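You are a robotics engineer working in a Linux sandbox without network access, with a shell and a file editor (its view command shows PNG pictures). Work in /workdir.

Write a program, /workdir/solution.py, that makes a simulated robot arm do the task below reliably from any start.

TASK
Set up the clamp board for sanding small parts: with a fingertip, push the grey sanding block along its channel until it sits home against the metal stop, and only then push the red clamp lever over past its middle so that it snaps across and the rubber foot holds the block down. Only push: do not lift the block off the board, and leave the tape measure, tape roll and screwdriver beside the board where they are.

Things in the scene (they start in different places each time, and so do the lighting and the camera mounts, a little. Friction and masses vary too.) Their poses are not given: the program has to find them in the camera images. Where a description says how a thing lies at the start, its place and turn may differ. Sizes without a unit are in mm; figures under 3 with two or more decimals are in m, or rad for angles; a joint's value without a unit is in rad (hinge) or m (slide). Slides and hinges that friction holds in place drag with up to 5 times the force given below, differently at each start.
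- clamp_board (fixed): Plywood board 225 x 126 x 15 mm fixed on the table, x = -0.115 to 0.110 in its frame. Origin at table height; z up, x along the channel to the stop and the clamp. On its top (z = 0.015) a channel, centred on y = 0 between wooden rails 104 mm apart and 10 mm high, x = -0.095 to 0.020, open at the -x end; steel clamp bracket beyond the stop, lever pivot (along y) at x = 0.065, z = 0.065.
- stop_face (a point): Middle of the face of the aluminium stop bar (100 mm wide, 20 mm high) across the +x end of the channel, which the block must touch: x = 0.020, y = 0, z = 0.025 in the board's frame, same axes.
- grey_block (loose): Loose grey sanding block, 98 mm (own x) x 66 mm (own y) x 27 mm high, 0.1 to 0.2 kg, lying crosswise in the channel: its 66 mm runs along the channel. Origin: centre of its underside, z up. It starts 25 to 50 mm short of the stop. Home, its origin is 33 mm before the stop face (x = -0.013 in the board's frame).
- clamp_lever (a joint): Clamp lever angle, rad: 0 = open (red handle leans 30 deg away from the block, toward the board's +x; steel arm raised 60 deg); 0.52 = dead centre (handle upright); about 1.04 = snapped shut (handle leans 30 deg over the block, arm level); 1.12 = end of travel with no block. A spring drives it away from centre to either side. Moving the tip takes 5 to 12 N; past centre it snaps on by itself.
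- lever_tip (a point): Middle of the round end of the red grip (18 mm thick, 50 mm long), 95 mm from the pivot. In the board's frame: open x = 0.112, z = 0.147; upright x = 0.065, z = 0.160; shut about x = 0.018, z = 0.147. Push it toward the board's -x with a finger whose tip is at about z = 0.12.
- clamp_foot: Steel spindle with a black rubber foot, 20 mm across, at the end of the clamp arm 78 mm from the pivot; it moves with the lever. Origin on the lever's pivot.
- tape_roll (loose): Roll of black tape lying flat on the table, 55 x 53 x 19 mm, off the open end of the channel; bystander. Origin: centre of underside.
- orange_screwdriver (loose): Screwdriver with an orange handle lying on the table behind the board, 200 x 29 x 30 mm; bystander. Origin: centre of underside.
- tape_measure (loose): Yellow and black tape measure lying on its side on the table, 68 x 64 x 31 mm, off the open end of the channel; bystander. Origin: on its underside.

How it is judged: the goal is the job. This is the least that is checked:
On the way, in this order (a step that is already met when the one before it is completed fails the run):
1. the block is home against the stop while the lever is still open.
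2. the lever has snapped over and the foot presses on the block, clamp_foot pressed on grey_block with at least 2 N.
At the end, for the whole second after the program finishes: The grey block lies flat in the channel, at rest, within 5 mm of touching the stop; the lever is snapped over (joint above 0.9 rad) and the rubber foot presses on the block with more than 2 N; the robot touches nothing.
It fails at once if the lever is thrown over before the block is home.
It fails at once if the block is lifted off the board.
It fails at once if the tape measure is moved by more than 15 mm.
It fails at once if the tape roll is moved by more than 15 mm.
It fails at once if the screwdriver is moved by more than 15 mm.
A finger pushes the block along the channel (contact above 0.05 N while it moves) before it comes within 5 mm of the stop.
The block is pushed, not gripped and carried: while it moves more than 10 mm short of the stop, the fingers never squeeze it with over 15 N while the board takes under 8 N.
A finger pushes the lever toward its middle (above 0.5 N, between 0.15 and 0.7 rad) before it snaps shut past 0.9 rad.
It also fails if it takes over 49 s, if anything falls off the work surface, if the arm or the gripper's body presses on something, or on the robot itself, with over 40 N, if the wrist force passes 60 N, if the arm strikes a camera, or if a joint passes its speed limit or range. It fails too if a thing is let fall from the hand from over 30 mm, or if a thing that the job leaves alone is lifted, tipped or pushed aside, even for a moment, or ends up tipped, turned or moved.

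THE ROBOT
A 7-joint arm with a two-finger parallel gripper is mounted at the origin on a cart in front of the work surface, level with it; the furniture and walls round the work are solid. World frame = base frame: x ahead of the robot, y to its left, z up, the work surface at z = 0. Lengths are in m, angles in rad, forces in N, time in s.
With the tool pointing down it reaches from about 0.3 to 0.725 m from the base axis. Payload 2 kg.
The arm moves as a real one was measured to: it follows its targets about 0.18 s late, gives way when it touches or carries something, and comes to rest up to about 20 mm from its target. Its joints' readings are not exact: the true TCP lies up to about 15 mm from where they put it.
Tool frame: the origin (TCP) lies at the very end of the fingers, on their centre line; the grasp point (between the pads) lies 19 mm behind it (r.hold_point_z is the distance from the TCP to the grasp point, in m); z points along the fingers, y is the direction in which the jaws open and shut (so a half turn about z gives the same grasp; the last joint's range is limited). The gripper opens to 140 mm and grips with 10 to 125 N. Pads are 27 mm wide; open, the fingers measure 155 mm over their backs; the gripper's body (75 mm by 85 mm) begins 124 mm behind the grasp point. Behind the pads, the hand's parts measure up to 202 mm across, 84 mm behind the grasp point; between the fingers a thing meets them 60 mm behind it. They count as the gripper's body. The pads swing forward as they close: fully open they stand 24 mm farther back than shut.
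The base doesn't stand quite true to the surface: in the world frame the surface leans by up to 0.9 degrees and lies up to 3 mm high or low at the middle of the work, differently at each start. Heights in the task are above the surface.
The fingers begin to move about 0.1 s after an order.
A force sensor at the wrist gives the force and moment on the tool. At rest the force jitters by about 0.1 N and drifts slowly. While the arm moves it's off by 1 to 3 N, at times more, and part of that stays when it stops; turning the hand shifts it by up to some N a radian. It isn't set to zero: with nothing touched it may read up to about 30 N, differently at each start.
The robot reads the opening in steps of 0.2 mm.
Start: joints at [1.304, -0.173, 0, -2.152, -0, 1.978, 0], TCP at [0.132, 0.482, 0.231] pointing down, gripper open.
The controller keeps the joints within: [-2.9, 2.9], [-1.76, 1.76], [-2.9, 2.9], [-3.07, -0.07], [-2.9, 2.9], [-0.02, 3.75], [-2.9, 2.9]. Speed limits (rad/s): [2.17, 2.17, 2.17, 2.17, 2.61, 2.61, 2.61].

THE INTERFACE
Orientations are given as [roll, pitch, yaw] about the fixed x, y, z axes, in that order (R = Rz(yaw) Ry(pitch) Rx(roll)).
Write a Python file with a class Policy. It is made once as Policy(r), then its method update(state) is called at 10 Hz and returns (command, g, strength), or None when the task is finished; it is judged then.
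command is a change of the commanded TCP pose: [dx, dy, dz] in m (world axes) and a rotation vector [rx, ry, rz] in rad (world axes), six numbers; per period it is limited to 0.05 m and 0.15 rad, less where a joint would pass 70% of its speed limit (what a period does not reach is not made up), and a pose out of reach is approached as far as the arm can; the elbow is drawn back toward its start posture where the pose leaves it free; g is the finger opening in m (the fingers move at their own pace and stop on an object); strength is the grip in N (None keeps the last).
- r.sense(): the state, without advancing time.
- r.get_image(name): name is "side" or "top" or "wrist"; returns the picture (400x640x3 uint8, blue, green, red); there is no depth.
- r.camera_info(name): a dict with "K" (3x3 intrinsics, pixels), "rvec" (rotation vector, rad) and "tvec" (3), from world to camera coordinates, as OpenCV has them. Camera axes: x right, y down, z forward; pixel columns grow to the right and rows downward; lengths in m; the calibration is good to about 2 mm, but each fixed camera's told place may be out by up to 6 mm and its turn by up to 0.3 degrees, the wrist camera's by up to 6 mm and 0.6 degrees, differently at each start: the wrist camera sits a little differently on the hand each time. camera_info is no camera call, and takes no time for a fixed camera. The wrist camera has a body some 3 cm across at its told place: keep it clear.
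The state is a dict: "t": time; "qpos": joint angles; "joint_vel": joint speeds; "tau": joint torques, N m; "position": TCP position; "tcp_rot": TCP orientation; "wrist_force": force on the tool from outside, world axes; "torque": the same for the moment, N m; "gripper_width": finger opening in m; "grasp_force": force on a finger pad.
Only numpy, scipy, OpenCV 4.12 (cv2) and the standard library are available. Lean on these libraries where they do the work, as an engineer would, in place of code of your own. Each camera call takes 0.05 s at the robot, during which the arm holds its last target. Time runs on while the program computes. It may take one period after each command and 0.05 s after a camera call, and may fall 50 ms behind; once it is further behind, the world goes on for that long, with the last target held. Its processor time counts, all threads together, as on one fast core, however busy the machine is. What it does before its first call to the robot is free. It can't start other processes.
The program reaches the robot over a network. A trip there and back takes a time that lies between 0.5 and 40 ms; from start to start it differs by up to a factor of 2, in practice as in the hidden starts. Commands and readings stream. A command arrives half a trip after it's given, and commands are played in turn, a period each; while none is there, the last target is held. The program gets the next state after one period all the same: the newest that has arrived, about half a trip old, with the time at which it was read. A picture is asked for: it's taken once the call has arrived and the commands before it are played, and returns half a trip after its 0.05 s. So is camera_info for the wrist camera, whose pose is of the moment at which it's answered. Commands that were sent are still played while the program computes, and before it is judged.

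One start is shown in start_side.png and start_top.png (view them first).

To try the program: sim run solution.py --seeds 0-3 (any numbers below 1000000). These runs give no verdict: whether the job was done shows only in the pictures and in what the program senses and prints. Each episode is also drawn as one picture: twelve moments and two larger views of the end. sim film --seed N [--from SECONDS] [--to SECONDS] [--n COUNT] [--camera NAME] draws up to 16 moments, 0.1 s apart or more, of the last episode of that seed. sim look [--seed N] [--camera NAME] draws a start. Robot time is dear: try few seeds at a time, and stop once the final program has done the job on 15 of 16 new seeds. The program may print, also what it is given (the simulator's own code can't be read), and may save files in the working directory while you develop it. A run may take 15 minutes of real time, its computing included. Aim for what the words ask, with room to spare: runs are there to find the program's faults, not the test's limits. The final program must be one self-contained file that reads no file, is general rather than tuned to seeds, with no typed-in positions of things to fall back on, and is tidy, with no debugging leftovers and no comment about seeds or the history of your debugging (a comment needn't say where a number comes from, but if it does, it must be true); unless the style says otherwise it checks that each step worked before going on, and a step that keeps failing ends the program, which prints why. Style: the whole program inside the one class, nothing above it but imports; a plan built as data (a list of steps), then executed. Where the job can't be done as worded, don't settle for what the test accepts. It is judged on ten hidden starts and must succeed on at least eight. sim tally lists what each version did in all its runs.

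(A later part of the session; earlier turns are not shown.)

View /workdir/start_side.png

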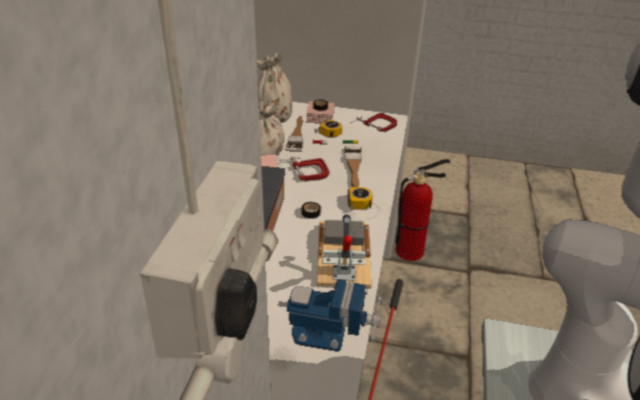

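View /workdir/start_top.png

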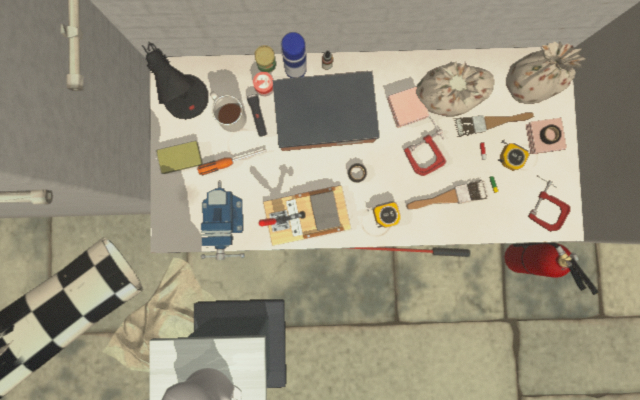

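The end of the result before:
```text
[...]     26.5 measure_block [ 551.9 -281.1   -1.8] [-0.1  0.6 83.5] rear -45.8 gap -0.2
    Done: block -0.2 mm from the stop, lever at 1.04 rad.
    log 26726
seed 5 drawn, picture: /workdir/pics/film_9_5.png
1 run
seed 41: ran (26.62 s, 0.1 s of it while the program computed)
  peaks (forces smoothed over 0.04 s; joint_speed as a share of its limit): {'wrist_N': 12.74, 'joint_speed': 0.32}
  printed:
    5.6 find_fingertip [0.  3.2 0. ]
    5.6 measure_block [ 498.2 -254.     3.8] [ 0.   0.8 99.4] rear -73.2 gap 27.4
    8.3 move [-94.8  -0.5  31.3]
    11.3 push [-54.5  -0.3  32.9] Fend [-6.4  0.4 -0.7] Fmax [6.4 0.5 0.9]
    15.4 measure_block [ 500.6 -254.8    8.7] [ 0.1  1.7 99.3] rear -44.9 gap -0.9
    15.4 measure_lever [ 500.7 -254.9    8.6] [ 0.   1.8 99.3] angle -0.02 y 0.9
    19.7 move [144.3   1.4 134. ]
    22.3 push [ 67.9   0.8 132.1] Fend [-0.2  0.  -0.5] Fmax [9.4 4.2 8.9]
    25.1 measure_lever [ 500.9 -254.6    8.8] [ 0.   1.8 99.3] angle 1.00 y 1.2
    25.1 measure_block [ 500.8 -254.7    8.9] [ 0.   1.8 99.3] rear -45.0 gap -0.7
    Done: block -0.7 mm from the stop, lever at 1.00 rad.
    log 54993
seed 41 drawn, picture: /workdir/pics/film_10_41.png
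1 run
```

```bash
cd /workdir; sim film --seed 41 --from 19 --to 23 --n 12 --camera wrist; sim film --seed 5 --from 9.5 --to 14 --n 6 --camera wrist; ls -t pics | head -3
```

View /workdir/pics/film_9_5.png

```text
picture: /workdir/pics/part_0_41.png
picture: /workdir/pics/part_1_5.png
part_1_5.png
part_0_41.png
film_10_41.png
```

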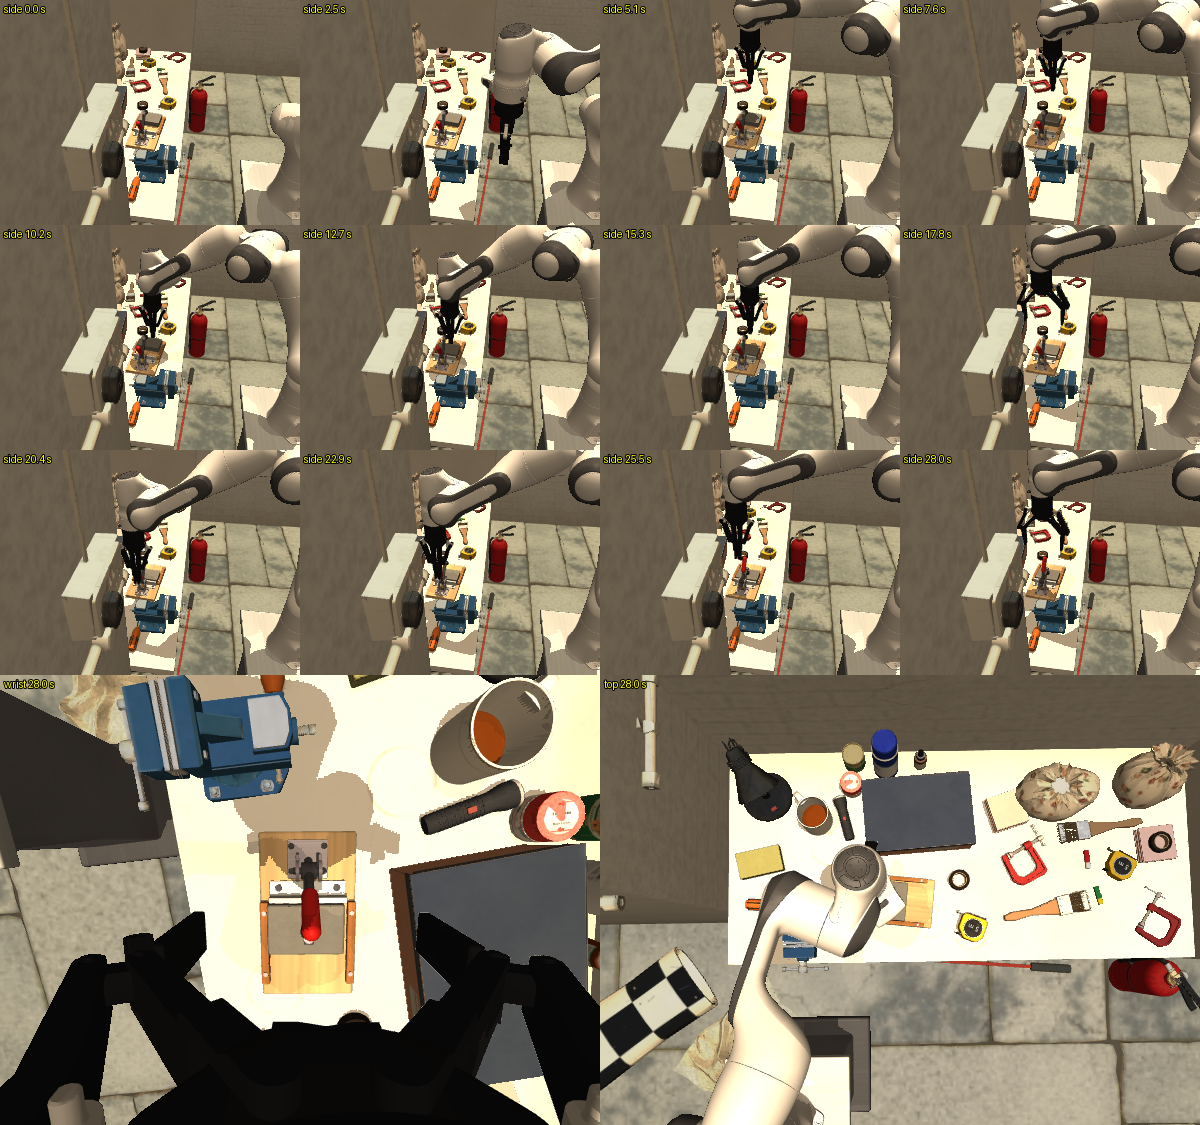

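View /workdir/pics/part_0_41.png

View /workdir/pics/part_1_5.png

```bash
cd /workdir; cat solution.py; awk 'length>110' solution.py
```

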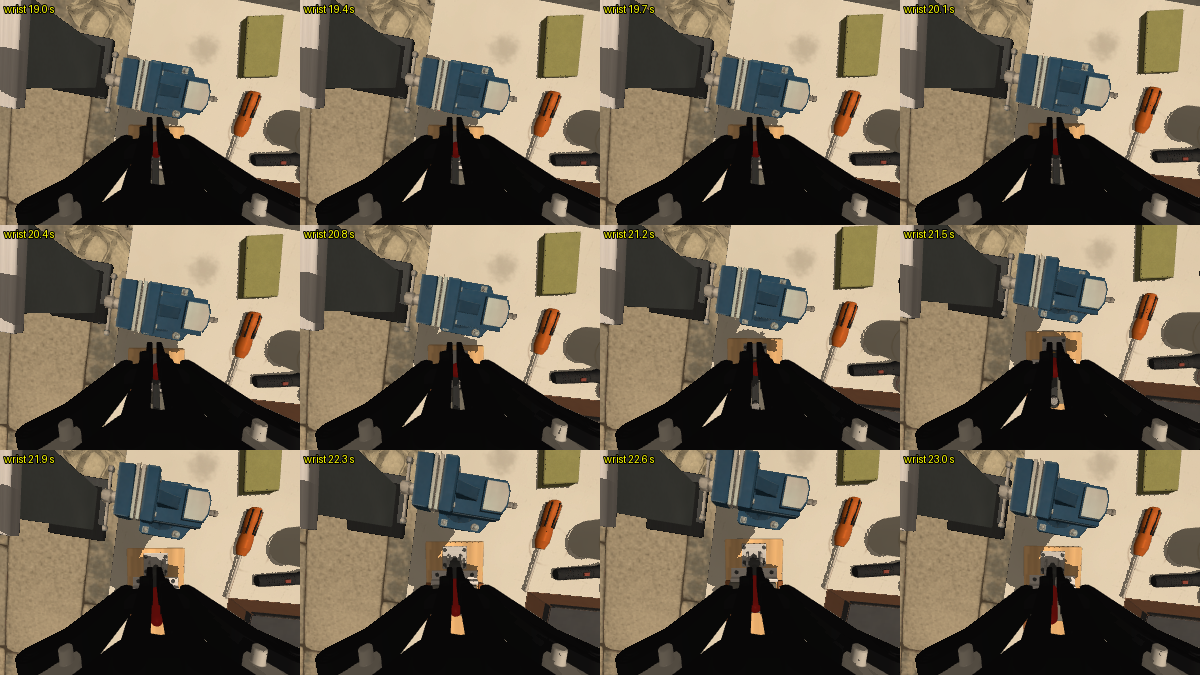

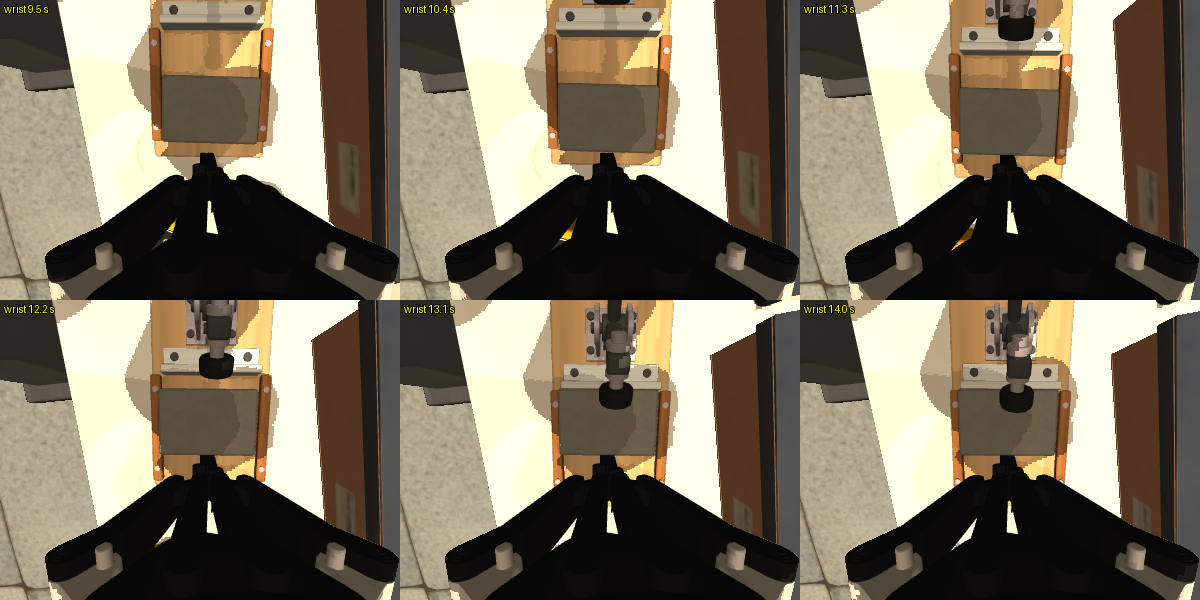

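```text
import cv2
import numpy as np
from scipy.ndimage import gaussian_filter1d, map_coordinates
from scipy.optimize import least_squares
from scipy.spatial.transform import Rotation


class Policy:
    """Push the sanding block home with a fingertip, then throw the clamp lever.

    The top camera finds the board roughly. The wrist camera then measures the board, block
    and lever against the fingertip, which cancels most of the arm's and the camera's errors.
    The hand points down with the wrist camera on the lever's side, and pushes with the edge
    of its pads. Lengths are in m and, unless said otherwise, in the board's frame.
    """

    class Failed(Exception):
        """An action or a check did not give what it should."""

    PERIOD = 0.1
    TRIES = 3
    LAST_TRY_AT = 34.0          # s; a later try could not be finished in time

    BOARD_ENDS = (-0.115, 0.110)
    BOARD_HALF_WIDTH = 0.063
    BOARD_TOP = 0.015
    RAIL_TOP = 0.025
    BLOCK_TOP = 0.042
    BLOCK_HOME = -0.046         # x of the block's rear face when it touches the stop
    PIVOT = np.array([0.065, 0.0, 0.065])
    DEAD_CENTRE = 0.52
    GRIP_MIDDLE = 0.075         # from the pivot to the middle of the red grip
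    PAD_HALF_WIDTH = 0.0135

    SHUT, NOTCH, OPEN = 0.0, 0.006, 0.14    # finger openings; the notch seats the round grip
    BLOCK_VIEW_Z = 0.17
    BLOCK_PUSH_Z = 0.030
    LEVER_PUSH_Z = 0.132        # below the lever's tip, above the vice that stands behind it
    TRAVEL_Z = 0.21             # clear of the lever at any angle
    BUMP_FORCE = 10.0           # N; ends a move that should touch nothing

    def __init__(self, r):
        self.r = r
        self.state = None
        self.speed = 0.0            # of the TCP, m/s
        self.target = None          # commanded TCP position, world frame
        self.yaw = None             # commanded yaw of the hand
        self.opening = self.SHUT
        self.origin = None          # the board's origin and axes in the world frame
        self.axes = None
        self.camera_shift = np.zeros(3)     # correction of the wrist camera's place, tool frame
        self.block_rear = None
        self.block_gap = None
        self.lever_angle = None
        self.lever_y = None
        self.program = self.execute(self.make_plan())

    def update(self, state):
        if self.state is not None:
            self.speed = np.linalg.norm(state["position"] - self.state["position"]) / self.PERIOD
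        self.state = state
        return next(self.program, None)

    # ---- The plan ----

    def make_plan(self):
        """Each step has actions to do and actions that check the result, as (method, arguments...).

        A point that depends on a measurement is a function, called when the move starts.
        """
        def behind_block(z):
            return lambda: (self.block_rear - self.PAD_HALF_WIDTH - 0.009, 0.0, z)

        def behind_lever(z):
            return lambda: (0.143, self.lever_y, z)

        block_view = (-0.11, 0.0, self.BLOCK_VIEW_Z)
        go_to_overview = [(self.rise, self.TRAVEL_Z), (self.set_fingers, self.OPEN),
                          (self.move, (0.04, 0.0, self.TRAVEL_Z), 0.18, 0.010)]
        return [
            {"name": "find the board",
             "do": [],
             "check": [(self.find_board,)]},
            {"name": "find the block",
             "do": [(self.travel, (-0.11, 0.0, self.TRAVEL_Z)), (self.move, block_view, 0.12, 0.010)],
             "check": [(self.find_fingertip,), (self.measure_block,)]},
            {"name": "push the block home",
             "do": [(self.set_fingers, self.SHUT),
                    (self.move, behind_block(self.BLOCK_VIEW_Z), 0.15, 0.010),
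                    (self.move, behind_block(0.06), 0.15, 0.004),
                    (self.move, behind_block(self.BLOCK_PUSH_Z), 0.06, 0.003),
                    (self.push, self.BLOCK_HOME - self.PAD_HALF_WIDTH + 0.020, 0.022, 6.0),
                    (self.back_off, -0.012)],
             "check": go_to_overview + [(self.measure_block,), (self.expect_block_home,)]},
            {"name": "find the lever",
             "do": [],
             "check": [(self.measure_lever,)]},
            {"name": "throw the lever",
             "do": [(self.set_fingers, self.NOTCH),
                    (self.move, behind_lever(self.TRAVEL_Z - 0.02), 0.15, 0.003),
                    (self.move, behind_lever(self.LEVER_PUSH_Z), 0.08, 0.0025),
                    (self.push, 0.064, 0.035, 35.0),
                    (self.back_off, 0.012)],
             "check": go_to_overview + [(self.measure_lever,), (self.expect_lever_shut,)]},
            {"name": "see that the block is still home",
             "do": [],
             "check": [(self.measure_block,), (self.expect_block_home,)]},
        ]

    def execute(self, plan):
        self.target = np.array(self.state["position"])
        self.yaw = self.state["tcp_rot"][2]
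        for step in plan:
            for attempt in range(1, self.TRIES + 1):
                trouble = yield from self.perform(step["do"])
                if trouble:
                    print(f"{step['name']}: {trouble}")
                    yield from self.rise(self.TRAVEL_Z)
                trouble = yield from self.perform(step["check"])
                if not trouble:
                    break
                print(f"{step['name']}, try {attempt}: {trouble}")
                if attempt == self.TRIES or self.state["t"] > self.LAST_TRY_AT:
                    print(f"Giving up: could not {step['name']}.")
                    return
                yield self.command()
        print(f"Done: block {1000 * self.block_gap:.1f} mm from the stop, "
              f"lever at {self.lever_angle:.2f} rad.")

    def perform(self, actions):
        """Run actions in turn; return what went wrong, or None. Motions yield their commands."""
        try:
            for action, *arguments in actions:
                yield from action(*arguments) or ()
        except self.Failed as failure:
            return str(failure)
        return None

    def expect_block_home(self):
        if abs(self.block_gap) > 0.003:
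            raise self.Failed(f"the block is {1000 * self.block_gap:.1f} mm from the stop")

    def expect_lever_shut(self):
        if self.lever_angle < 0.9:
            raise self.Failed(f"the lever stands at {self.lever_angle:.2f} rad")

    # ---- Motion ----

    def command(self, shift=(0.0, 0.0, 0.0), turn=0.0):
        self.target = self.target + shift
        self.yaw += turn
        return np.r_[shift, 0.0, 0.0, turn], self.opening, 40.0

    def to_world(self, point):
        return self.origin + np.asarray(point) @ self.axes.T

    def tip(self):
        return (self.state["position"] - self.origin) @ self.axes

    def set_fingers(self, opening):
        self.opening = opening

    def glide(self, shift, speed, turn=0.0, guarded=True):
        """Move smoothly by shift (world frame), steering out any sideways drift."""
        start = np.array(self.state["position"])
        rest_force = np.array(self.state["wrist_force"])
        length = np.linalg.norm(shift)
        along = shift / max(length, 1e-9)
        duration = max(1.5 * length / speed, 1.5 * abs(turn), 0.4)
        phase = np.linspace(0.0, 1.0, int(duration / self.PERIOD) + 2)
        for part in np.diff(phase ** 2 * (3.0 - 2.0 * phase)):
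            if guarded:
                self.guard(rest_force)
            drift = self.state["position"] - start
            drift -= along * (drift @ along)
            yield self.command(part * shift - 0.1 * drift, part * turn)
        for _ in range(3):
            if guarded:
                self.guard(rest_force)
            yield self.command()

    def guard(self, rest_force):
        force = np.linalg.norm(self.state["wrist_force"] - rest_force)
        if force > self.BUMP_FORCE:
            raise self.Failed(f"the hand met something, with {force:.0f} N")

    def travel(self, point):
        """The long move to the board, turning the hand into line with the channel."""
        facing = np.arctan2(-self.axes[1, 0], -self.axes[0, 0])
        goal = self.to_world(point)
        yield from self.glide(goal - self.state["position"], 0.32, facing - self.yaw, guarded=False)

    def move(self, point, speed, tolerance):
        """Go to a point and correct the target until the arm rests within tolerance of it."""
        goal = self.to_world(point() if callable(point) else point)
        rest_force = np.array(self.state["wrist_force"])
        if np.linalg.norm(goal - self.state["position"]) > tolerance:
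            yield from self.glide(goal - self.state["position"], speed)
        for _ in range(12):
            self.guard(rest_force)
            error = goal - self.state["position"]
            arrived = np.linalg.norm(error) < tolerance
            if arrived and self.speed < 0.008:
                return
            yield self.command(error * (0.0 if arrived else 0.2))
        if np.linalg.norm(error) > tolerance + 0.004:
            raise self.Failed(f"the arm stopped {1000 * np.linalg.norm(error):.0f} mm off its goal")

    def rise(self, z):
        if self.tip()[2] < z - 0.01:
            yield from self.glide(self.axes[:, 2] * (z - self.tip()[2]), 0.2, guarded=False)

    def back_off(self, dx):
        """Take the load off the finger and draw it back along the channel."""
        lead = (self.target - self.state["position"]) @ self.axes[:, 0]
        dx -= lead if lead * dx < 0.0 else 0.0
        yield from self.glide(self.axes[:, 0] * dx, 0.08, guarded=False)

    def push(self, end_x, speed, max_force):
        """Push along the channel until the fingertip is at end_x or is resisted with max_force."""
        start = self.tip()
        rest_force = np.array(self.state["wrist_force"])
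        sign = np.sign(end_x - start[0])
        stride = speed * self.PERIOD
        for _ in range(int((abs(end_x - start[0]) + 0.09) / stride)):
            force = (self.state["wrist_force"] - rest_force) @ self.axes
            if -sign * force[0] > max_force or sign * (self.tip()[0] - end_x) > -2.0 * stride:
                return
            if np.linalg.norm(force[1:]) > 20.0:
                raise self.Failed("the finger is forced out of line")
            shift = 0.15 * (start - self.tip()) * (np.abs(force) < 2.5)    # steer, but not against contact
            shift[0] = sign * stride
            yield self.command(self.axes @ shift)
        raise self.Failed("the push stalled")

    # ---- Vision ----

    def photograph(self, name):
        """Return a picture, and the camera's intrinsics, rotation and place in the world."""
        image = self.r.get_image(name)
        info = self.r.camera_info(name)
        rotation = Rotation.from_rotvec(np.ravel(info["rvec"])).as_matrix()
        place = -rotation.T @ np.ravel(info["tvec"])
        if name == "wrist":
            place = place + Rotation.from_euler("xyz", self.state["tcp_rot"]).apply(self.camera_shift)
        return image, (np.asarray(info["K"]), rotation, place)

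    @staticmethod
    def project(camera, points):
        intrinsics, rotation, place = camera
        rays = (points - place) @ (intrinsics @ rotation).T
        return rays[..., :2] / rays[..., 2:]

    @staticmethod
    def ray(camera, pixel):
        intrinsics, rotation, _ = camera
        return np.linalg.solve(intrinsics @ rotation, np.r_[pixel, 1.0])

    @staticmethod
    def yellowness(image):
        """High on wood, low on table, block and metal: as it is, and relative to the brightness."""
        blue, green, red = cv2.split(image.astype(np.float32))
        yellow = (red + green) / 2.0
        return (yellow - blue) / 255.0, (yellow - blue) / (yellow + blue + 30.0)

    def match_board(self, image, camera, centre, reach, yaws):
        """Put the board where its pattern of wood matches best near centre; return the contrast."""
        cell, half = 0.004, 36
        corner = np.asarray(centre[:2]) - reach - half * cell
        size = tuple(int(2 * (extent / cell + half)) + 1 for extent in reach)
        intrinsics, rotation, place = camera
        plane = np.column_stack([(cell, 0, 0), (0, cell, 0), np.r_[corner, self.BOARD_TOP] - place])
        _, relative = self.yellowness(image)
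        plan_view = cv2.warpPerspective(np.clip(relative, 0.0, 0.3), intrinsics @ rotation @ plane, size,
                                        flags=cv2.INTER_LINEAR | cv2.WARP_INVERSE_MAP)
        grid_x, grid_y = np.meshgrid(*2 * [np.arange(-half, half + 1) * cell])
        matches = []
        for yaw in yaws:
            x = grid_x * np.cos(yaw) + grid_y * np.sin(yaw)
            y = grid_y * np.cos(yaw) - grid_x * np.sin(yaw)
            board, surround, block_range, block, stop, clamp = (
                (x > low) & (x < high) & (np.abs(y) < half_width) for low, high, half_width in (
                    (*self.BOARD_ENDS, self.BOARD_HALF_WIDTH), (-0.127, 0.122, 0.075),
                    (-0.096, 0.020, 0.049), (-0.046, -0.030, 0.049),
                    (0.020, 0.040, 0.050), (0.0, 0.130, 0.024)))
            wood = board & ~(block_range | stop | clamp)
            other = surround & ~(board | clamp) | block | stop | clamp & (x > 0.04) & (x < 0.09)
            pattern = (wood / wood.sum() - other / other.sum()).astype(np.float32)
            _, score, _, where = cv2.minMaxLoc(cv2.matchTemplate(plan_view, pattern, cv2.TM_CCORR))
            matches.append((score, where, yaw))
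        score, where, yaw = max(matches)
        self.origin = np.r_[corner + (np.array(where) + half) * cell, 0.0]
        self.axes = Rotation.from_euler("z", yaw).as_matrix()
        return score

    def find_board(self):
        """Search all that the arm can reach ahead of it, in the top camera's picture."""
        image, camera = self.photograph("top")
        contrast = self.match_board(image, camera, (0.5, 0.0), (0.25, 0.6), np.radians(np.arange(0, 360, 4)))
        if contrast < 0.06:
            raise self.Failed("the board is not to be seen")

    def find_fingertip(self):
        """Correct the wrist camera's place, so that the shut fingertip is where it is seen."""
        image, camera = self.photograph("wrist")
        tool = Rotation.from_euler("xyz", self.state["tcp_rot"])
        edge = self.state["position"] + tool.apply((-self.PAD_HALF_WIDTH, 0.0, 0.0))
        expected = self.project(camera, edge)

        # The tip is a dark stub that points up the picture; score its end and both its sides.
        grey = np.log(cv2.cvtColor(image, cv2.COLOR_BGR2GRAY).astype(np.float32) + 20.0)
        down, right = (np.clip(g, -0.3, 0.3) for g in np.gradient(cv2.GaussianBlur(grey, (0, 0), 1.0)))
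        offsets = np.arange(-16.0, 16.1, 0.5)
        u, v = (a[..., None] for a in np.meshgrid(expected[0] + offsets, expected[1] + offsets))
        run = np.arange(2.0, 15.0)
        flank = 9.0 + 0.12 * run

        def darkening(gradient, du, dv):
            return -map_coordinates(gradient, np.broadcast_arrays(v + dv, u + du), order=1).mean(-1)

        score = (darkening(down, run - 8.0, 0.0)
                 + darkening(right, -flank, run) - darkening(right, flank, run)) / 3.0
        best = np.unravel_index(score.argmax(), score.shape)
        if score[best] < 0.08:
            raise self.Failed("the fingertip is not to be seen")
        sight = tool.inv().apply(self.ray(camera, (u[best][0], v[best][0])))
        to_edge = tool.inv().apply(edge - camera[2])
        self.camera_shift = self.camera_shift + to_edge - sight * to_edge[2] / sight[2]

    def trace_edges(self, image, camera, points, directions, reach):
        """Find where wood ends, within reach pixels of points, going along directions.

        Both kinds of yellowness fall there, which they seldom do at the edge of a shadow.
        Returns the pixels, the directions in the picture, and which points show a clear edge.
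        """
        pixels = self.project(camera, self.to_world(points))
        beside = points + 0.001 * np.cross(directions, (0, 0, 1))
        tangents = self.project(camera, self.to_world(beside)) - pixels
        tangents /= np.linalg.norm(tangents, axis=1, keepdims=True)
        normals = tangents[:, ::-1] * (1.0, -1.0)
        samples = pixels[:, None] + np.arange(-reach, reach + 0.1, 0.25)[:, None] * normals[:, None]
        strips = samples + np.arange(-5, 6)[:, None, None, None] * tangents[:, None]
        profiles = [map_coordinates(kind, (strips[..., 1], strips[..., 0]), order=1, mode="nearest").mean(0)
                    for kind in self.yellowness(image)]
        falls = -4.0 * gaussian_filter1d(profiles, 4.0, axis=2, order=1, mode="nearest")
        fall = np.sqrt(np.maximum(falls, 0.0).prod(axis=0))
        found = samples[np.arange(len(points)), fall.argmax(axis=1)]
        return found, normals, fall.max(axis=1) > 0.007

    def board_outline(self, camera):
        """Points on the board's outline as the camera sees it, and their outward directions."""
        eye = (camera[2] - self.origin) @ self.axes
        outline = []
        for side in (-1.0, 1.0):
            y = side * self.BOARD_HALF_WIDTH
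            outline += [(x, y, self.RAIL_TOP, 0, side, 0) for x in np.linspace(-0.085, 0.010, 14)]
            outline += [(x, y, self.BOARD_TOP, 0, side, 0) for x in np.linspace(0.035, 0.098, 10)]
            for end, outward in zip(self.BOARD_ENDS, (-1.0, 1.0)):
                outline += [(end, side * y, self.BOARD_TOP, outward, 0, 0)
                            for y in np.linspace(0.028, 0.052, 8)]
        points, directions = np.hsplit(np.array(outline), 2)
        side_face_seen = np.sum((eye - points) * directions, axis=1) > 0.0
        points[side_face_seen, 2] = 0.0
        return points, directions

    def measure_board(self):
        """Fit the board's pose to its outline in a new wrist picture; return picture and camera."""
        image, camera = self.photograph("wrist")
        yaw = np.arctan2(self.axes[1, 0], self.axes[0, 0])
        self.match_board(image, camera, self.origin, (0.04, 0.04), yaw + np.radians(np.arange(-6, 7, 2)))
        pose = np.r_[self.origin, 0.0, 0.0, np.arctan2(self.axes[1, 0], self.axes[0, 0])]
        for reach in (12.0, 6.0):
            points, directions = self.board_outline(camera)
            found, normals, clear = self.trace_edges(image, camera, points, directions, reach)

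            def misfit(guess):
                pixels = self.project(camera, guess[:3] + Rotation.from_euler("xyz", guess[3:]).apply(points))
                off_edge = np.sum((pixels - found) * normals, axis=1) * clear
                return np.r_[off_edge, np.tile(20.0 * guess[3:5], 12)]     # the board is nearly level

            fit = least_squares(misfit, pose, loss="soft_l1", f_scale=0.5, x_scale=0.01, max_nfev=15)
            pose = fit.x
            self.origin, self.axes = pose[:3], Rotation.from_euler("xyz", pose[3:]).as_matrix()
        agrees = clear & (np.abs(fit.fun[:len(points)]) < 1.5)
        for direction in np.unique(directions, axis=0):
            if agrees[(directions == direction).all(axis=1)].mean() < 0.4:
                raise self.Failed("the board's outline does not fit the picture")
        return image, camera

    def measure_block(self):
        """Find the block's rear face, and from it the gap to the stop at the block's worse end."""
        image, camera = self.measure_board()
        eye = (camera[2] - self.origin) @ self.axes
        ys = np.r_[np.linspace(-0.040, -0.020, 8), np.linspace(0.020, 0.040, 8)]
        points = np.array([(-0.068, y, self.BLOCK_TOP) for y in ys])
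        forward = np.tile((1.0, 0.0, 0.0), (len(ys), 1))
        span = self.project(camera, self.to_world([(-0.068, 0, self.BLOCK_TOP), (-0.103, 0, self.BLOCK_TOP)]))
        found, _, clear = self.trace_edges(image, camera, points, forward,
                                           np.linalg.norm(span[1] - span[0]))
        rays = np.array([self.ray(camera, pixel) for pixel in found]) @ self.axes
        heights = np.where(rays[:, 0] < 0.0, self.BLOCK_TOP, self.BOARD_TOP)
        xs = eye[0] + rays[:, 0] * (heights - eye[2]) / rays[:, 2]
        ends = np.median(xs.reshape(2, -1), axis=1)
        if clear.mean() < 0.7 or np.ptp(ends) > 0.007:
            raise self.Failed("the block is not to be seen in the channel")
        self.block_rear = ends.mean()
        self.block_gap = self.BLOCK_HOME - ends.min()

    def measure_lever(self):
        """Find the lever's angle and its place across the board from its red grip."""
        image, camera = self.measure_board()
        sweep = [(x, y, z) for x in (-0.005, 0.135) for y in (-0.022, 0.022) for z in (0.10, 0.16)]
        hull = cv2.convexHull(self.project(camera, self.to_world(sweep)).astype(np.int32))
        region = cv2.fillConvexPoly(np.zeros(image.shape[:2], np.uint8), hull, 1)
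        red = region & (image[..., 2] > 1.7 * image[..., 1] + 5.0)
        count, _, stats, centres = cv2.connectedComponentsWithStats(red)
        areas = stats[1:, cv2.CC_STAT_AREA]
        if count < 2 or areas.max() < 100:
            raise self.Failed("the red grip is not to be seen")
        eye = (camera[2] - self.origin) @ self.axes - self.PIVOT
        sight = self.ray(camera, centres[1 + areas.argmax()]) @ self.axes
        along_sight = eye + np.linspace(0.0, 1.0, 2000)[:, None] * sight * -eye[2] / sight[2]
        off_arc = np.abs(np.hypot(along_sight[:, 0], along_sight[:, 2]) - self.GRIP_MIDDLE)
        x, self.lever_y, z = along_sight[off_arc.argmin()]
        self.lever_angle = self.DEAD_CENTRE - np.arctan2(x, z)
        if off_arc.min() > 0.002 or abs(self.lever_y) > 0.008:
            raise self.Failed("the red grip is not where the board's clamp would put it")
```

```bash
cd /workdir; python3 - <<'E'
s=open('solution.py').read()
def rep(a,b,n=1):
    global s
    assert s.count(a)==n,a
    s=s.replace(a,b)
rep('''0.022, 6.0),
                    (self.back_off, -0.012)],''','''0.022, 6.0)],''')
rep('''35.0),
                    (self.back_off, 0.012)],''','''35.0)],''')
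rep('''is resisted with max_force."""''','''is resisted with max_force.

        However the push ends, the finger is then drawn back.
        """''')
rep('''        for _ in range(int((abs(end_x''','''        trouble = "the push stalled"
        for _ in range(int((abs(end_x''')
rep('''> -2.0 * stride:
                return
''','''> -2.0 * stride:
                trouble = None
                break
''')
rep('''                raise self.Failed("the finger is forced out of line")
''','''                trouble = "the finger is forced out of line"
                break
''')
rep('''        raise self.Failed("the push stalled")
''','''        yield from self.back_off(-sign * 0.012)
        if trouble:
            raise self.Failed(trouble)
''')
rep('''        red = region & (image[..., 2] > 1.7 * image[..., 1] + 5.0)
        count, _, stats, centres = cv2.connectedComponentsWithStats(red)
''','''        blue, green, red = cv2.split(image.astype(np.float32))
        grip = region & (red - green > 2.0 * np.abs(green - blue) + 20.0)
        count, _, stats, centres = cv2.connectedComponentsWithStats(grip)
''')
rep('''(end, side * y, self.BOARD_TOP, outward, 0, 0)
                            for y in''','''(end, side * across, self.BOARD_TOP, outward, 0, 0)
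                            for across in''')
rep('''        def behind_block(z):''','''        def behind_block(z):''')
rep('''        A point that depends on a measurement is a function, called when the move starts.
''','''        A move takes a point, a speed and a tolerance; a push takes an end x, a speed and a force.
        A point that depends on a measurement is a function, called when the move starts.
''')
rep('''            board, surround,''','''            # Rectangles on the channel's centre line, as (from x, to x, half width).
            board, surround,''')
open('solution.py','w').write(s)
E
cat > t4.py <<'E'
import cv2,numpy as np,pickle,glob
from solution import Policy
for fn in sorted(glob.glob('d/r_*')):
    log,sh=pickle.load(open(fn,'rb'));p=Policy(None);out=[]
    for n,o,st in (sh[4],sh[-1]):
      for haze in (0,.3):
        im=(o[0]*(1-haze)+haze*np.array([190,205,220])).astype(np.uint8)
        p.origin,p.axes=log[-1][3:];p.photograph=lambda n:(im,o[1])
        try:p.measure_lever();out.append('%.2f/%.1f'%(p.lever_angle,p.lever_y*1e3))
        except p.Failed as e: out.append(str(e)[:20])
    print(fn,out)
E
python3 t4.py
```

```text
d/r_007572.pkl ['0.01/1.5', '0.01/1.3', '1.04/1.3', '1.04/1.1']
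d/r_010126.pkl ['-0.02/-1.4', '-0.02/-1.5', '0.99/-1.1', '1.00/-1.3']
d/r_017390.pkl ['-0.01/-1.3', '-0.13/-0.9', '1.01/-0.9', '1.01/-1.1']
d/r_026726.pkl ['-0.00/0.8', '-0.00/0.6', '1.04/0.6', '1.04/0.7']
d/r_054993.pkl ['-0.03/0.7', '-0.03/0.7', '1.00/1.0', '1.00/1.1']
d/r_138458.pkl ['-0.01/-0.1', '-0.02/-0.1', '1.02/0.1', '1.02/0.1']
d/r_159516.pkl ['-0.02/2.0', '-0.02/2.0', '1.02/1.8', '1.01/1.9']
```

```bash
cd /workdir; sim run solution.py --seeds 1000-1003
```

```text
seed 1000: ran (27.64 s, 0.06 s of it while the program computed)
  peaks (forces smoothed over 0.04 s; joint_speed as a share of its limit): {'wrist_N': 14.99, 'joint_speed': 0.34}
  printed:
    Done: block -0.6 mm from the stop, lever at 1.01 rad.
seed 1001: ran (26.97 s, 0.05 s of it while the program computed)
  peaks (forces smoothed over 0.04 s; joint_speed as a share of its limit): {'wrist_N': 11.94, 'joint_speed': 0.34}
  printed:
    Done: block -0.4 mm from the stop, lever at 1.01 rad.
seed 1002: ran (28.47 s, 0.07 s of it while the program computed)
  peaks (forces smoothed over 0.04 s; joint_speed as a share of its limit): {'wrist_N': 14.91, 'joint_speed': 0.34}
  printed:
    Done: block -0.6 mm from the stop, lever at 1.00 rad.
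seed 1003: ran (27.86 s, 0.06 s of it while the program computed)
  peaks (forces smoothed over 0.04 s; joint_speed as a share of its limit): {'wrist_N': 12.56, 'joint_speed': 0.34}
  printed:
    Done: block -0.0 mm from the stop, lever at 1.01 rad.
seed 1000 drawn, picture: /workdir/pics/film_14_1000.png
seed 1001 drawn, picture: /workdir/pics/film_14_1001.png
seed 1002 drawn, picture: /workdir/pics/film_14_1002.png
seed 1003 drawn, picture: /workdir/pics/film_14_1003.png
4 run
```

```bash
cd /workdir; sim run solution.py --seeds 1004-1009 | grep -v drawn
```

```text
seed 1004: ran (26.51 s)
  peaks (forces smoothed over 0.04 s; joint_speed as a share of its limit): {'wrist_N': 11.03, 'joint_speed': 0.35}
  printed:
    Done: block -0.1 mm from the stop, lever at 1.02 rad.
seed 1005: ran (26.47 s)
  peaks (forces smoothed over 0.04 s; joint_speed as a share of its limit): {'wrist_N': 11.0, 'joint_speed': 0.33}
  printed:
    Done: block -0.3 mm from the stop, lever at 1.03 rad.
seed 1006: ran (26.47 s, 0.05 s of it while the program computed)
  peaks (forces smoothed over 0.04 s; joint_speed as a share of its limit): {'wrist_N': 14.42, 'joint_speed': 0.33}
  printed:
    Done: block -0.3 mm from the stop, lever at 1.03 rad.
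seed 1007: ran (26.97 s, 0.05 s of it while the program computed)
  peaks (forces smoothed over 0.04 s; joint_speed as a share of its limit): {'wrist_N': 15.49, 'joint_speed': 0.35}
  printed:
    Done: block -0.3 mm from the stop, lever at 1.02 rad.
seed 1008: ran (27.87 s, 0.07 s of it while the program computed)
  peaks (forces smoothed over 0.04 s; joint_speed as a share of its limit): {'wrist_N': 12.79, 'joint_speed': 0.32}
  printed:
    Done: block -0.6 mm from the stop, lever at 1.02 rad.
seed 1009: ran (27.02 s, 0.05 s of it while the program computed)
  peaks (forces smoothed over 0.04 s; joint_speed as a share of its limit): {'wrist_N': 13.89, 'joint_speed': 0.35}
  printed:
    Done: block -0.8 mm from the stop, lever at 1.01 rad.
6 run
```

```bash
cd /workdir; sim run solution.py --seeds 1010-1015 | grep -v drawn; sim tally; python3 -c "
import cv2,numpy as np,glob
F=[cv2.imread(glob.glob(f'pics/film_*_{s}.png')[0]) for s in range(1000,1016)]
T=[np.hstack([cv2.resize(f[60:180,110:220],(165,180)),cv2.resize(f[510:630,1010:1120],(165,180)),f[790:1030,210:390][:, :][::1].copy() if 0 else cv2.resize(f[790:1030,210:390],(135,180))]) for f in F]
T=[cv2.resize(t,None,fx=1.35,fy=1.35) for t in T]+[None]*2
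T[16]=T[17]=T[0]*0
cv2.imwrite('m.png',np.vstack([np.hstack(T[i*3:i*3+3]) for i in range(6)]))"
```

View /workdir/m.png

```text
seed 1010: ran (28.27 s, 0.12 s of it while the program computed)
  peaks (forces smoothed over 0.04 s; joint_speed as a share of its limit): {'wrist_N': 13.43, 'joint_speed': 0.34}
  printed:
    Done: block -0.6 mm from the stop, lever at 1.04 rad.
seed 1011: ran (28.65 s)
  peaks (forces smoothed over 0.04 s; joint_speed as a share of its limit): {'wrist_N': 15.13, 'joint_speed': 0.34}
  printed:
    Done: block 0.0 mm from the stop, lever at 1.03 rad.
seed 1012: ran (28.48 s, 0.11 s of it while the program computed)
  peaks (forces smoothed over 0.04 s; joint_speed as a share of its limit): {'wrist_N': 12.71, 'joint_speed': 0.32}
  printed:
    Done: block -0.4 mm from the stop, lever at 1.01 rad.
seed 1013: ran (27.99 s)
  peaks (forces smoothed over 0.04 s; joint_speed as a share of its limit): {'wrist_N': 13.25, 'joint_speed': 0.35}
  printed:
    Done: block -0.3 mm from the stop, lever at 1.03 rad.
seed 1014: ran (28.24 s)
  peaks (forces smoothed over 0.04 s; joint_speed as a share of its limit): {'wrist_N': 12.22, 'joint_speed': 0.32}
  printed:
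    Done: block -0.7 mm from the stop, lever at 1.01 rad.
seed 1015: ran (28.32 s, 0.06 s of it while the program computed)
  peaks (forces smoothed over 0.04 s; joint_speed as a share of its limit): {'wrist_N': 13.89, 'joint_speed': 0.35}
  printed:
    Done: block -0.4 mm from the stop, lever at 1.01 rad.
6 run
version 1, probe.py: 1 runs, on seeds 1; peak wrist force 0 N, highest fall 0 mm, largest shift of a thing to be left alone 2 mm
version 2, explore.py: 1 runs, on seeds 1; peak wrist force 1 N, highest fall 0 mm, largest shift of a thing to be left alone 4 mm
version 3, dbg.py: 1 runs, on seeds 1; peak wrist force 12 N, highest fall 0 mm, largest shift of a thing to be left alone 4 mm
version 4, dbg.py: 4 runs, on seeds 4,23,25,55; peak wrist force 15 N, highest fall 0 mm, largest shift of a thing to be left alone 3 mm
version 5, dbg.py: 3 runs, on seeds 4-5,41; peak wrist force 15 N, highest fall 0 mm, largest shift of a thing to be left alone 4 mm
version 6, solution.py as it stands: 16 runs, on seeds 1000-1015; peak wrist force 16 N, highest fall 0 mm, largest shift of a thing to be left alone 4 mm
```

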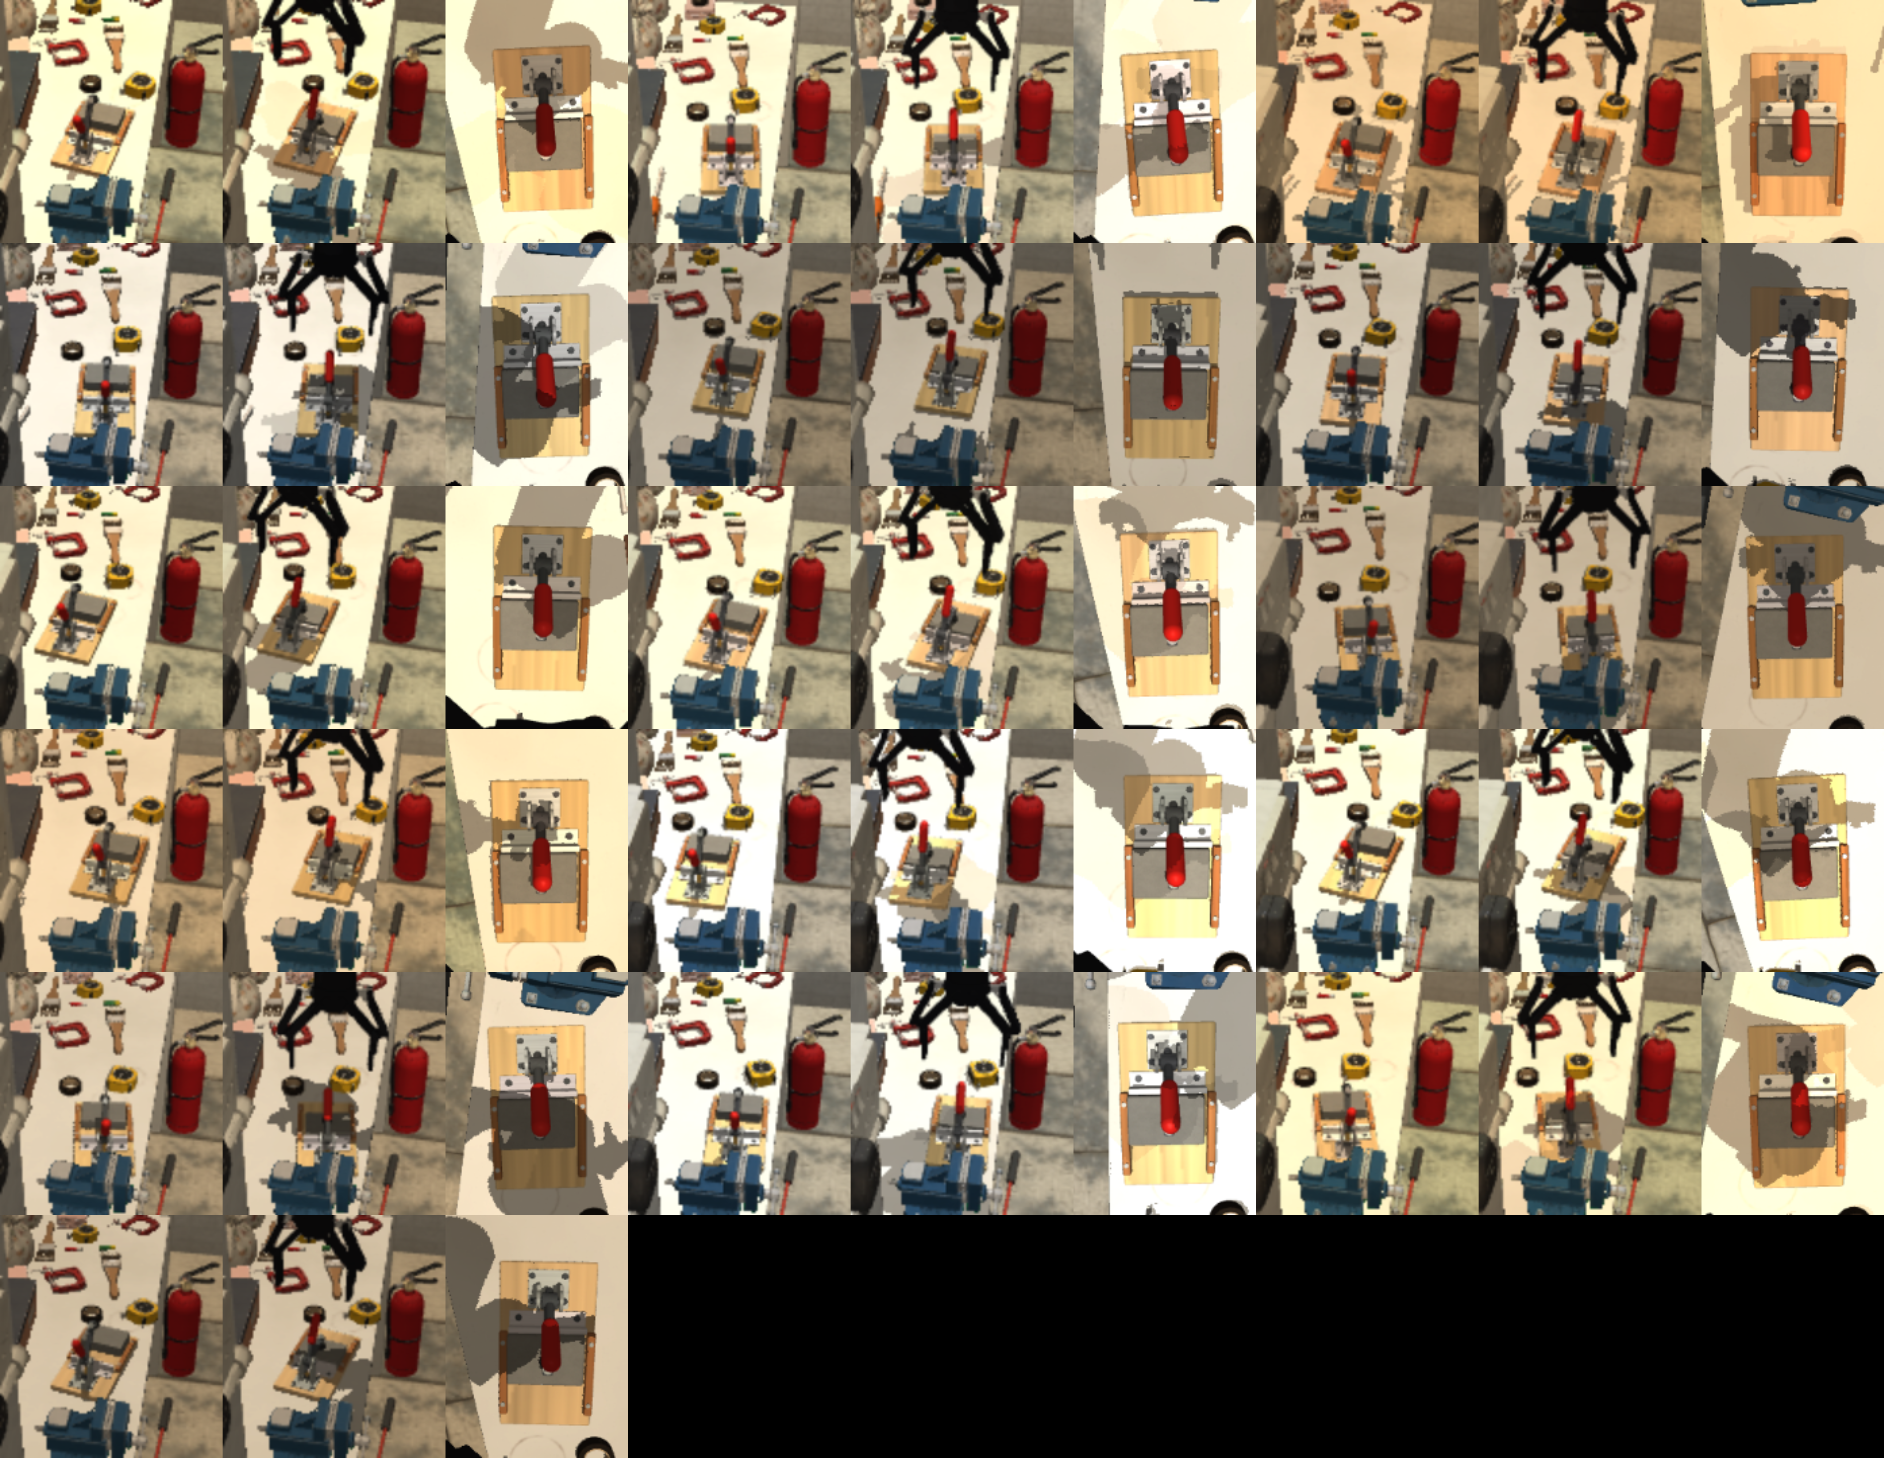

